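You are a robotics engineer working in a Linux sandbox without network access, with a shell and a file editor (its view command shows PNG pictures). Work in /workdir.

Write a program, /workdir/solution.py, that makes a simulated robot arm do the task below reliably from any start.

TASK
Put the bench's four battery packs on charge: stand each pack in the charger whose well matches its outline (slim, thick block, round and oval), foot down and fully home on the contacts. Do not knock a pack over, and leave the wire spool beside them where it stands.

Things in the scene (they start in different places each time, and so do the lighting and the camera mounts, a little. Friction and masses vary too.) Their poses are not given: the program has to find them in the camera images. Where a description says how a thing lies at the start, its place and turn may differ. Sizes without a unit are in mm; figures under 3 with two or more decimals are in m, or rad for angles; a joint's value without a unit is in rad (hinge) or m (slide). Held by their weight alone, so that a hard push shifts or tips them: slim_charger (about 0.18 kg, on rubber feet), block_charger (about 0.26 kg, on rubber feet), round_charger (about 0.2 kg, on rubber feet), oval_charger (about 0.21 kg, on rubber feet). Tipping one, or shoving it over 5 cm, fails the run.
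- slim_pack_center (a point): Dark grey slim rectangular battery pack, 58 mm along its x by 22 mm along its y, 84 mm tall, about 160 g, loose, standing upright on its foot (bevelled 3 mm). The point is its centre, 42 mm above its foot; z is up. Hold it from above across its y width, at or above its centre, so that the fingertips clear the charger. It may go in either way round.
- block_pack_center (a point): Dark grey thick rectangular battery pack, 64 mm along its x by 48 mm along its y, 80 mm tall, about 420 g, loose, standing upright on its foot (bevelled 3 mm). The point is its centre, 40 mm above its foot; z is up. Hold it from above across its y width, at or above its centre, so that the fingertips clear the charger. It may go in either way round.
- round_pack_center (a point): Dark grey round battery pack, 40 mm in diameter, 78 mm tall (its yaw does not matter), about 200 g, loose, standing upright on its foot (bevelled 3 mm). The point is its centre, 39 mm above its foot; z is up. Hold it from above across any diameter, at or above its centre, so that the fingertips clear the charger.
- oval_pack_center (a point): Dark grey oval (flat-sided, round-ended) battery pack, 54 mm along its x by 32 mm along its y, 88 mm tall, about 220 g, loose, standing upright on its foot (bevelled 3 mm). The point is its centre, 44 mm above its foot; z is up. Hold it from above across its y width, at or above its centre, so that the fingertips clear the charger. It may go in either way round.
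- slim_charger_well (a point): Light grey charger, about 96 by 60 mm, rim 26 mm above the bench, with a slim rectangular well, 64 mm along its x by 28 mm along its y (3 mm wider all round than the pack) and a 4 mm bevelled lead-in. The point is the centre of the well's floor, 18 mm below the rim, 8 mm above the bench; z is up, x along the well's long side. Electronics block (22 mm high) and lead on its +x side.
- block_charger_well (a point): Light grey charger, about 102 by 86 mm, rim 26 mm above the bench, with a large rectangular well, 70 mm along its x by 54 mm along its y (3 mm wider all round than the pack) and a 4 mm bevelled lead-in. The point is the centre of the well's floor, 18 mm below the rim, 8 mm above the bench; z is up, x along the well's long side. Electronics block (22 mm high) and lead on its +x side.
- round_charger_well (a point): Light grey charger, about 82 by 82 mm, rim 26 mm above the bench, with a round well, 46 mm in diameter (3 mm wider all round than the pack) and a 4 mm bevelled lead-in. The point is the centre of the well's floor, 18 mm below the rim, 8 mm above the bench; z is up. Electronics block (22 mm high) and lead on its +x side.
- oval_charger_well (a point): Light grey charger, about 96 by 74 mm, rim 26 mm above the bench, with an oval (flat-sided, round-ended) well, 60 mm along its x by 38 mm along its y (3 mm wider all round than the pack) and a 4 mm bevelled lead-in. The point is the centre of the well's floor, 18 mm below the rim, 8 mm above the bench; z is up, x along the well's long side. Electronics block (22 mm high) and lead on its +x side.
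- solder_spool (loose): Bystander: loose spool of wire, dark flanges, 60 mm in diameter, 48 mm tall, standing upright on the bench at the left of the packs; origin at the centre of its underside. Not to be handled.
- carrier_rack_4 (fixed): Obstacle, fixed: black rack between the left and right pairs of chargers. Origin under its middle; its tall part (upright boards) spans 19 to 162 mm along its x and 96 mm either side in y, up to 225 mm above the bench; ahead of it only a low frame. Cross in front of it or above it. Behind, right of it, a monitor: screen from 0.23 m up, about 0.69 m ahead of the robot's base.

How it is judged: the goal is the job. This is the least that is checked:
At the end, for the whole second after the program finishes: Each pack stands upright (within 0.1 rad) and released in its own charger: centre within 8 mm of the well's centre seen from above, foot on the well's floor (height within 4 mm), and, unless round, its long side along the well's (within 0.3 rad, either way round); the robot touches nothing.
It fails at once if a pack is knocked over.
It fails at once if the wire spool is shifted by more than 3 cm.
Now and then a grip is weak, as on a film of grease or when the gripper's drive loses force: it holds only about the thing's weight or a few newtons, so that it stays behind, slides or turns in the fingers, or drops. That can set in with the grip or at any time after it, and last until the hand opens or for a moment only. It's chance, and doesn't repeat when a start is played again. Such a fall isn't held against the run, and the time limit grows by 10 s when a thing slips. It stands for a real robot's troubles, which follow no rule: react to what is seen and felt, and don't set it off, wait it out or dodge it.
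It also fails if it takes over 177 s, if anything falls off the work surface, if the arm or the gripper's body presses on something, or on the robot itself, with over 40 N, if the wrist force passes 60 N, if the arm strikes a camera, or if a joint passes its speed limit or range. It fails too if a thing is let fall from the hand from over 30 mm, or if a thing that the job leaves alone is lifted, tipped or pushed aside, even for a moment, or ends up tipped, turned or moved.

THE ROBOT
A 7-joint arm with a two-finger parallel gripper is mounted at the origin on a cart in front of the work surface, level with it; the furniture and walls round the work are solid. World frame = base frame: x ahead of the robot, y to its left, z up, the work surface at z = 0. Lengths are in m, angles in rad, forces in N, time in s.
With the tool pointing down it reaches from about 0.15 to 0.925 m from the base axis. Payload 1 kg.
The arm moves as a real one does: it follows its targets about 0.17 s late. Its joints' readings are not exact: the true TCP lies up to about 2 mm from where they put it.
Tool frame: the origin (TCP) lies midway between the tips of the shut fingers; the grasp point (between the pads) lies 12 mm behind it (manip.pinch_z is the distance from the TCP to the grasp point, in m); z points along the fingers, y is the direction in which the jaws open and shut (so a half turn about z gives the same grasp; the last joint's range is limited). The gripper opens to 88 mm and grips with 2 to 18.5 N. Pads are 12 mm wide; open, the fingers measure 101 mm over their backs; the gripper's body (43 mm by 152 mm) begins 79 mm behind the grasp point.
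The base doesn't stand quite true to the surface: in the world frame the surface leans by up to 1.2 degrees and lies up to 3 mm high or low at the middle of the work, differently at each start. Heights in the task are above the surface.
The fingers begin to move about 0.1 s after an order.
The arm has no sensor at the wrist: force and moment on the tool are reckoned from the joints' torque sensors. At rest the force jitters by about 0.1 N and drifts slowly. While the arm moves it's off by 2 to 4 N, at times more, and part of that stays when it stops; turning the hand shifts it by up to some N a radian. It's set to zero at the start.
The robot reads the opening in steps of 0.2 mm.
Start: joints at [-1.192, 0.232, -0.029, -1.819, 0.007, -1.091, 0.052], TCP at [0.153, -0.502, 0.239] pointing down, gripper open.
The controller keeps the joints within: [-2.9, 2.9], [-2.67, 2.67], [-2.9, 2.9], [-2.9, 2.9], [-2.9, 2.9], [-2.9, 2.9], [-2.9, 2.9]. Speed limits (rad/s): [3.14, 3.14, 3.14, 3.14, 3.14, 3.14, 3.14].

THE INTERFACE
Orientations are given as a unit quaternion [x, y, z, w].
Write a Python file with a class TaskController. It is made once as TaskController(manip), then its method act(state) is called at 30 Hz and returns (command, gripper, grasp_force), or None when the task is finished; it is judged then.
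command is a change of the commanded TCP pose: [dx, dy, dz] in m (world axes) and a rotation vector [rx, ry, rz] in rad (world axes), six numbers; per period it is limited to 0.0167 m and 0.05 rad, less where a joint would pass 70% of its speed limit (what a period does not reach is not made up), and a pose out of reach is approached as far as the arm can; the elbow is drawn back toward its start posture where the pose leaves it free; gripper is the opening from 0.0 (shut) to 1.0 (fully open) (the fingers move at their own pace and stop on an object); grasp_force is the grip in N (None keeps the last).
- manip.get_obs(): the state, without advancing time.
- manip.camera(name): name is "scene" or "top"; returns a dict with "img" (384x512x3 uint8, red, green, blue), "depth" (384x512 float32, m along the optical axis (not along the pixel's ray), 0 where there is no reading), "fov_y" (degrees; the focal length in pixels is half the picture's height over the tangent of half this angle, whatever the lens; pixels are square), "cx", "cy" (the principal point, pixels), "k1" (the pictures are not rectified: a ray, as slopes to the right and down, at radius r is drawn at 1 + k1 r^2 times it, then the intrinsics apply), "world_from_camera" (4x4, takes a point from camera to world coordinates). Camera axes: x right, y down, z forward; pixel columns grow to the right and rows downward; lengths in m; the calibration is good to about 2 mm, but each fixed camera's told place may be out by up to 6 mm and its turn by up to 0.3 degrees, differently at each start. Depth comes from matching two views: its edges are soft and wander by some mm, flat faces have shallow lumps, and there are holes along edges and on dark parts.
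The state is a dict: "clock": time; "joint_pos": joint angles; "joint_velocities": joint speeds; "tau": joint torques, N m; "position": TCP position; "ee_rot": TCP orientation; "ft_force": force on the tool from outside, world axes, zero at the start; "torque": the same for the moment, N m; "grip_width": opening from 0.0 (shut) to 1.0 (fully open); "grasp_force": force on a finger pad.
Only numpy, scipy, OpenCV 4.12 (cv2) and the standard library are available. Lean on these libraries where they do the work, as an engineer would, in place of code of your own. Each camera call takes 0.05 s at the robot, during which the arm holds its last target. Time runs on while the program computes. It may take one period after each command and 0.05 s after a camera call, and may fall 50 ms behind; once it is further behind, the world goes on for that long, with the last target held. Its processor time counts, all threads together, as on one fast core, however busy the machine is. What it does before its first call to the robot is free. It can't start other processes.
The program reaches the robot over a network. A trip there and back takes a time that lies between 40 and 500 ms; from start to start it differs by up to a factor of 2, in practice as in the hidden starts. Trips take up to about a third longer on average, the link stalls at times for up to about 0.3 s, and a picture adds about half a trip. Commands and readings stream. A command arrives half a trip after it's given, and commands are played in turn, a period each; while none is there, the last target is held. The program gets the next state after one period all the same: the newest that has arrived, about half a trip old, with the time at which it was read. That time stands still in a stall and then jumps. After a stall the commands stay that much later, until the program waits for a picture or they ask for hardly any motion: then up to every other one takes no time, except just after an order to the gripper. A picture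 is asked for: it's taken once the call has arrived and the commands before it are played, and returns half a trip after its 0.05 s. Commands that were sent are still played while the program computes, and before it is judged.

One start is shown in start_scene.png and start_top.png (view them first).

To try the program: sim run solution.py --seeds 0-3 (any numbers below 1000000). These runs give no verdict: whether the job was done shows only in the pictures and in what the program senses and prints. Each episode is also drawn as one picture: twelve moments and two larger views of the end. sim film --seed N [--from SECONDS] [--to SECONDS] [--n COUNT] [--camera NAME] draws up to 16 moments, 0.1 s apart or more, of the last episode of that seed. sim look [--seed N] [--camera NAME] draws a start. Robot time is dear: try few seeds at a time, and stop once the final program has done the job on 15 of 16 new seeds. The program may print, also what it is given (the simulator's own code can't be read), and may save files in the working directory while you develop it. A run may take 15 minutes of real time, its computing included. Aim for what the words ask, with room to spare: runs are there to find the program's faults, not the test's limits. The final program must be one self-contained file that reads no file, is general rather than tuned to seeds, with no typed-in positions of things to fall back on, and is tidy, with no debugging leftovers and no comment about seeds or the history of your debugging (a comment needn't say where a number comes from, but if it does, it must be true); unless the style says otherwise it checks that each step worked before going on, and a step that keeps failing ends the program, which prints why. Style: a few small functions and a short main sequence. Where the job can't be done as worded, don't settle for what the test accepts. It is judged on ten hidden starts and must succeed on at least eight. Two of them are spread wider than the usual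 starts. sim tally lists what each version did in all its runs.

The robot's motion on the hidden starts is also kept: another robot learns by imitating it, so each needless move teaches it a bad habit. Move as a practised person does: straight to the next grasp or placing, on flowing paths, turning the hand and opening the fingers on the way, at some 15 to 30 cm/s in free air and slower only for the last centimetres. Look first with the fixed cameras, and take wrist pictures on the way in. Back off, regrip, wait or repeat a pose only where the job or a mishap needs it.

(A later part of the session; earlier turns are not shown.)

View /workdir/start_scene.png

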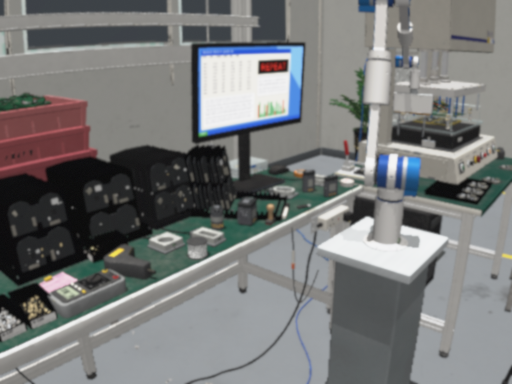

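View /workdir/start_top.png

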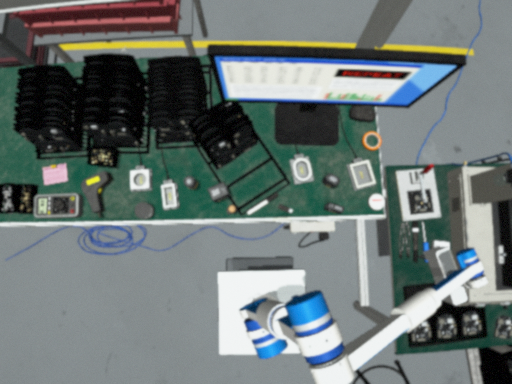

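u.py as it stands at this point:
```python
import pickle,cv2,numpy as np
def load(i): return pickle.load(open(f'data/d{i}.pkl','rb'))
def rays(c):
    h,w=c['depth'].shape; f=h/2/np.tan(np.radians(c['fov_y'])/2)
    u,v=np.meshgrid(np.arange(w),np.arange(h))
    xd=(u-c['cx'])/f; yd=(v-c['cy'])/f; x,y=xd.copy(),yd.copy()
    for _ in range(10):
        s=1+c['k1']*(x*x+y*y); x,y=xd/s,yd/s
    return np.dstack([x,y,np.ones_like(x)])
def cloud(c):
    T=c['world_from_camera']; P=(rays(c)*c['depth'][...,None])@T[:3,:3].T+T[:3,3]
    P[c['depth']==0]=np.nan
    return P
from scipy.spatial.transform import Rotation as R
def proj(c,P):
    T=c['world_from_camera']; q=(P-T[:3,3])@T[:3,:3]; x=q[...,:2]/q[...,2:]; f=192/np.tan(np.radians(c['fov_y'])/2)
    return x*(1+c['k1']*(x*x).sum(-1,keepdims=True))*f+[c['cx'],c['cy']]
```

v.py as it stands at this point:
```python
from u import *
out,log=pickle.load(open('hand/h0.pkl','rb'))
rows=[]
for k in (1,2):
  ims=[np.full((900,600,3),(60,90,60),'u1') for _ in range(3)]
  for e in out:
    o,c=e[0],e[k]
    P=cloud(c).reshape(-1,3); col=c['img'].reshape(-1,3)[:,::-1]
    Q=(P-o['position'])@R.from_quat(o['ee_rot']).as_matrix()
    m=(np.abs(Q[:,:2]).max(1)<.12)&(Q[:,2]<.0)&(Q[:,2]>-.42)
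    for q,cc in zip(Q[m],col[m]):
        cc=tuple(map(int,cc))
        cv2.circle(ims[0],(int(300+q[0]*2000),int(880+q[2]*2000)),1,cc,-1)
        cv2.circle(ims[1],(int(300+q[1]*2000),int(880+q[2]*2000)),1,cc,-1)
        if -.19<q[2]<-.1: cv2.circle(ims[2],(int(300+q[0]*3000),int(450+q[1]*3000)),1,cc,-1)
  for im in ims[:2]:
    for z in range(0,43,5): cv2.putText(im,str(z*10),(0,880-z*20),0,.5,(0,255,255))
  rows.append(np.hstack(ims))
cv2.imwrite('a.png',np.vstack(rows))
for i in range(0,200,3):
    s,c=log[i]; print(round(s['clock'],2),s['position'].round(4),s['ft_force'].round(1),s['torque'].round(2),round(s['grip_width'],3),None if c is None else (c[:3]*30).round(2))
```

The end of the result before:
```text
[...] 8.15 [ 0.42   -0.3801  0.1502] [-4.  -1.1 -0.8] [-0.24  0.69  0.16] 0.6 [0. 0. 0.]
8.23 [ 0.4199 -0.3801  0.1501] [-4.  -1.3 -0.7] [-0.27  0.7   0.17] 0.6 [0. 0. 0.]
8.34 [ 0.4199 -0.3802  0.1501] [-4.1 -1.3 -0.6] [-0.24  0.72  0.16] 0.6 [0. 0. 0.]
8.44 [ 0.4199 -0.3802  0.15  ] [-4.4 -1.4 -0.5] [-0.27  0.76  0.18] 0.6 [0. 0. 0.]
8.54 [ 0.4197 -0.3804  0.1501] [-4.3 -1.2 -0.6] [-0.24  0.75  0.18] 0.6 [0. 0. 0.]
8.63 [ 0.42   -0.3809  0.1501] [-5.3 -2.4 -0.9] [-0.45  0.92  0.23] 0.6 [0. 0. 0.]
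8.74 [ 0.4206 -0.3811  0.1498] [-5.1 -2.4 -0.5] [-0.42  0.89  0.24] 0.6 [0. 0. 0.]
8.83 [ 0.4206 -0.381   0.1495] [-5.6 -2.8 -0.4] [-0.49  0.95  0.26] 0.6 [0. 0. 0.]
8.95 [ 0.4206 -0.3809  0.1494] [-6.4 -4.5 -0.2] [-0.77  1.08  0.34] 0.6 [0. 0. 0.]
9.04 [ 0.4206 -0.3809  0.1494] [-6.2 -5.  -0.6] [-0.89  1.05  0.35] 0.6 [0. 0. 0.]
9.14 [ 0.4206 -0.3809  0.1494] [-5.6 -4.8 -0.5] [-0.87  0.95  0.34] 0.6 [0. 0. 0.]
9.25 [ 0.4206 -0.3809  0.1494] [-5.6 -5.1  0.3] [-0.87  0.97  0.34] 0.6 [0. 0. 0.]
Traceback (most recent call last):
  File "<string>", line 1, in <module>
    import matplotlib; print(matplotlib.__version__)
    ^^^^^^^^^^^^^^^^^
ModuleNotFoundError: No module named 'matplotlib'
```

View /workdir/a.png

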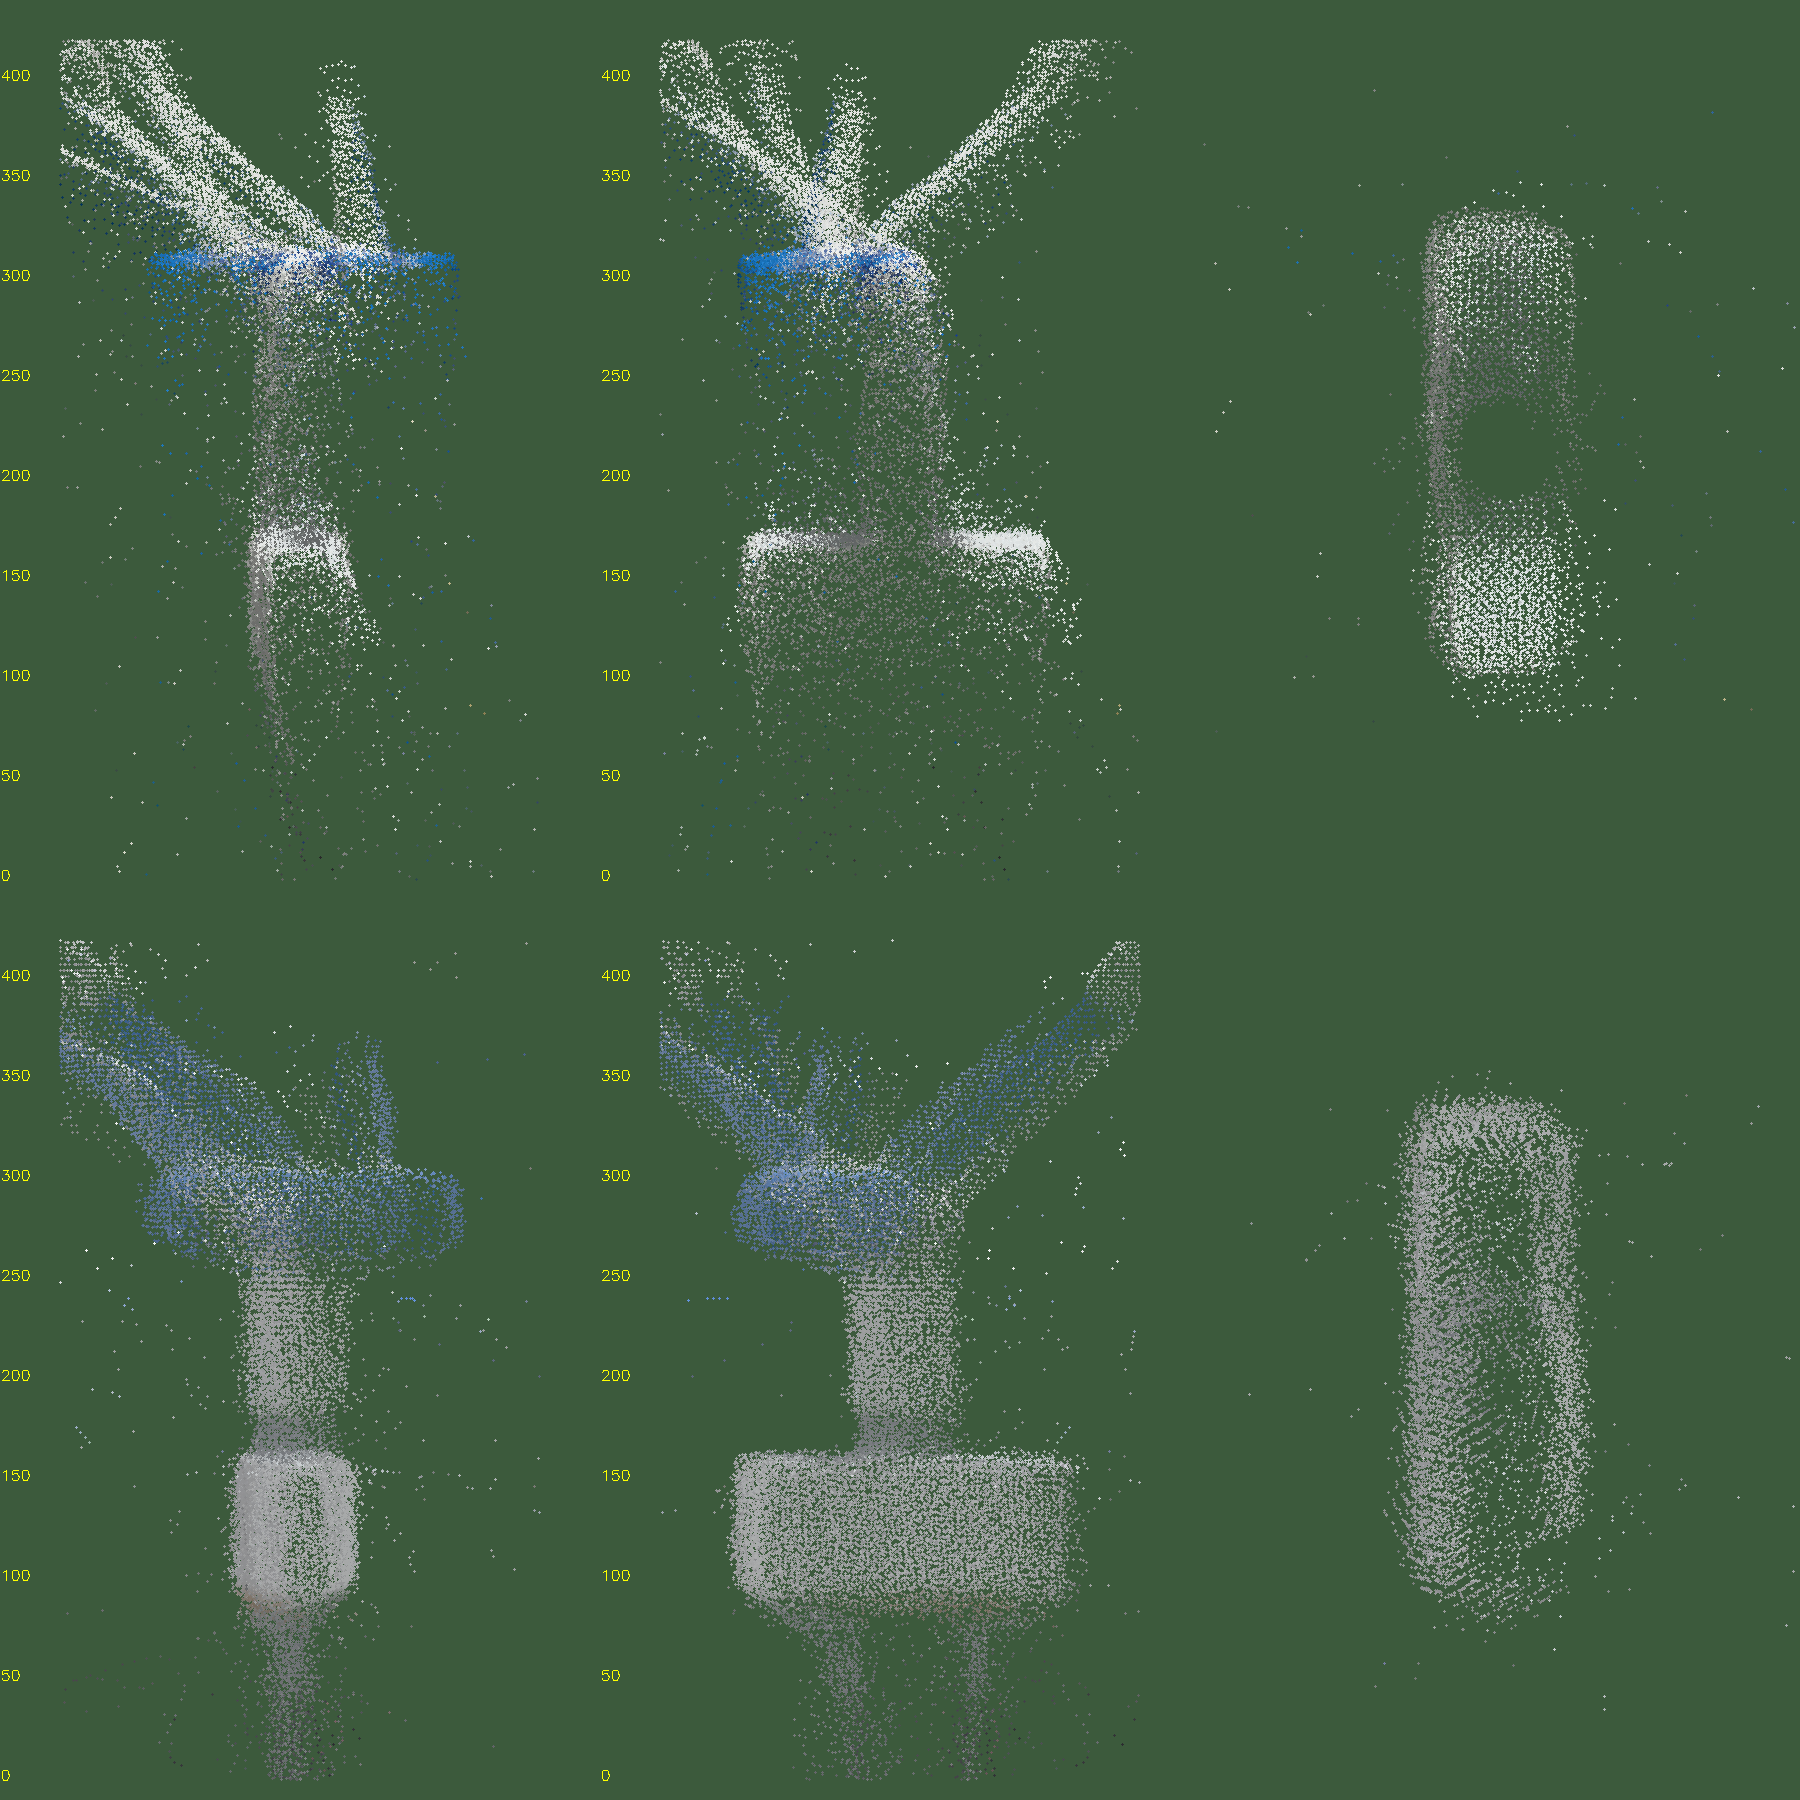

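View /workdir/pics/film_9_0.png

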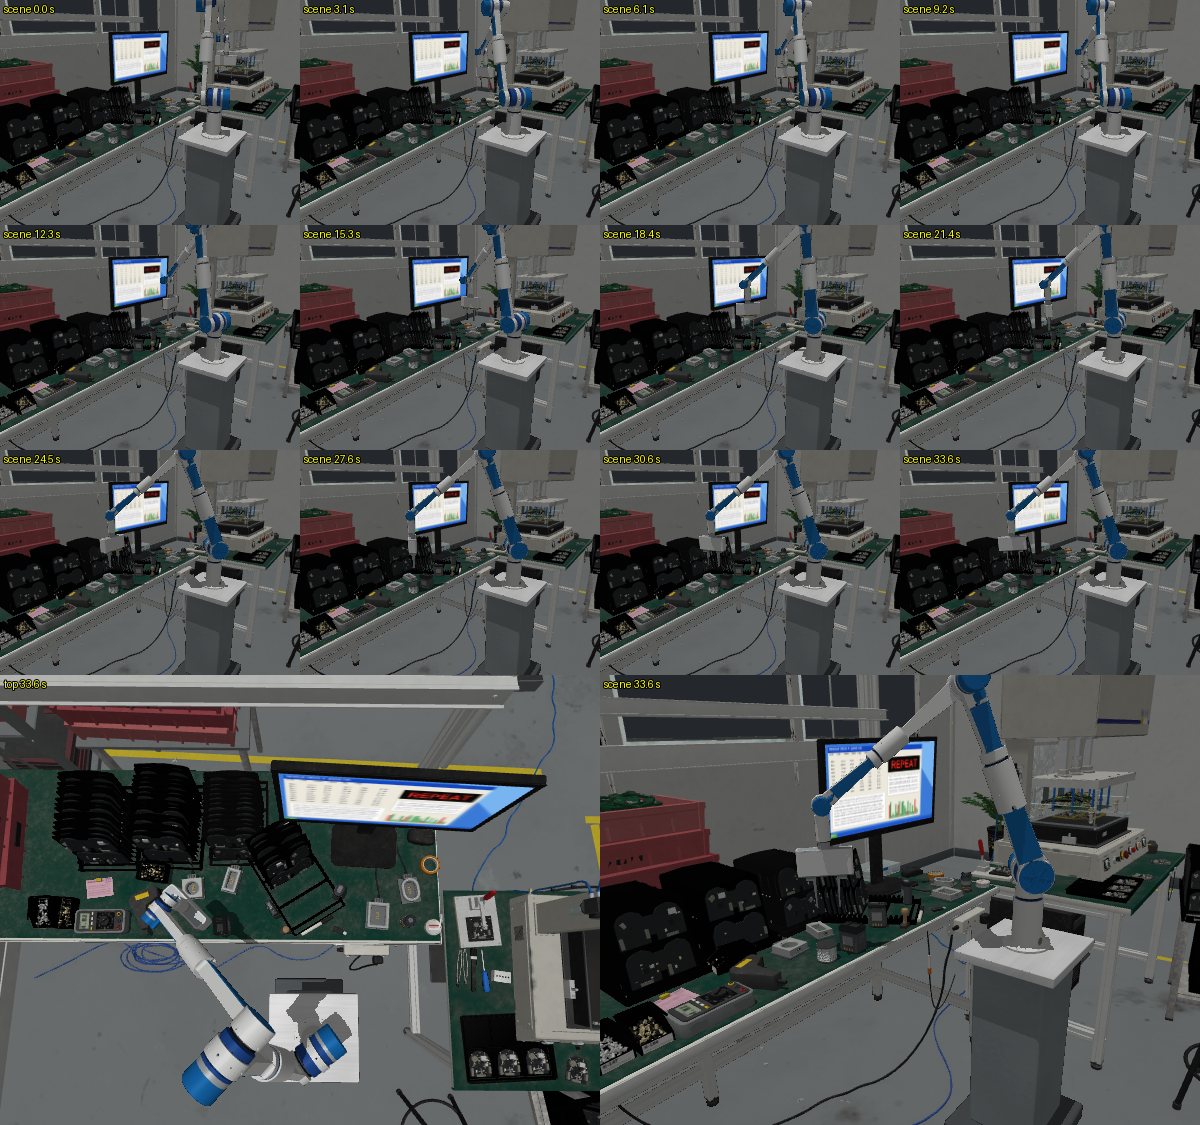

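```bash
cd /workdir; cat > v.py <<'E'
from u import *
out,log=pickle.load(open('hand/h0.pkl','rb'))
ims=[]
for e in [out[i] for i in (0,1,5,7,9,12)]:
    o,c=e[0],e[1]
    u=proj(c,o['position']+[0,0,.283]).round(); im=cv2.getRectSubPix(c['img'][...,::-1].copy(),(64,64),tuple(u+.5))
    f=im.astype(float); b=np.clip((f[...,0]-f[...,2])*1.3,0,255).astype('u1')
    ims.append(np.vstack([cv2.resize(a,None,fx=5,fy=5,interpolation=cv2.INTER_NEAREST) for a in(im,np.dstack([b]*3))]))
cv2.imwrite('a.png',np.hstack(ims))
rows=[]
for i,pts in((0,[(245,358),(392,305),(597,250),(803,343),(157,245),(272,220),(712,325),(807,250)]),(1,[(760,290),(250,243),(168,252),(718,355),(775,203),(327,320),(112,322),(617,250)]),(4,[(705,365),(152,350),(252,272),(800,352),(350,337),(748,268),(165,265),(652,260)])):
    d=load(i); im=np.mean([d['top',k]['img'] for k in range(3)],0)[...,::-1].astype('f4')
    z=[cloud(d['top',k])[...,2].astype('f4') for k in range(2)]
    r=[]
    for x,y in pts:
        u,v=90+x//3,90+y//3; sl=np.s_[v-17:v+17,u-17:u+17]
        a=im[sl]; g=np.clip((a[...,1]-a[...,2])/(a[...,1]+10)*400+20,0,255)
        zz=[np.dstack([np.clip(np.nan_to_num(q[sl])*2000+30,0,255)]*3) for q in z]
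        r.append(np.vstack([cv2.resize(np.clip(q,0,255).astype('u1'),None,fx=7,fy=7,interpolation=cv2.INTER_NEAREST) for q in (a*(2 if len(r)<4 else 1),np.dstack([g]*3),zz[0])]))
    rows.append(np.hstack(r))
cv2.imwrite('b.png',np.vstack(rows))
E
python3 v.py
```

View /workdir/a.png

View /workdir/b.png

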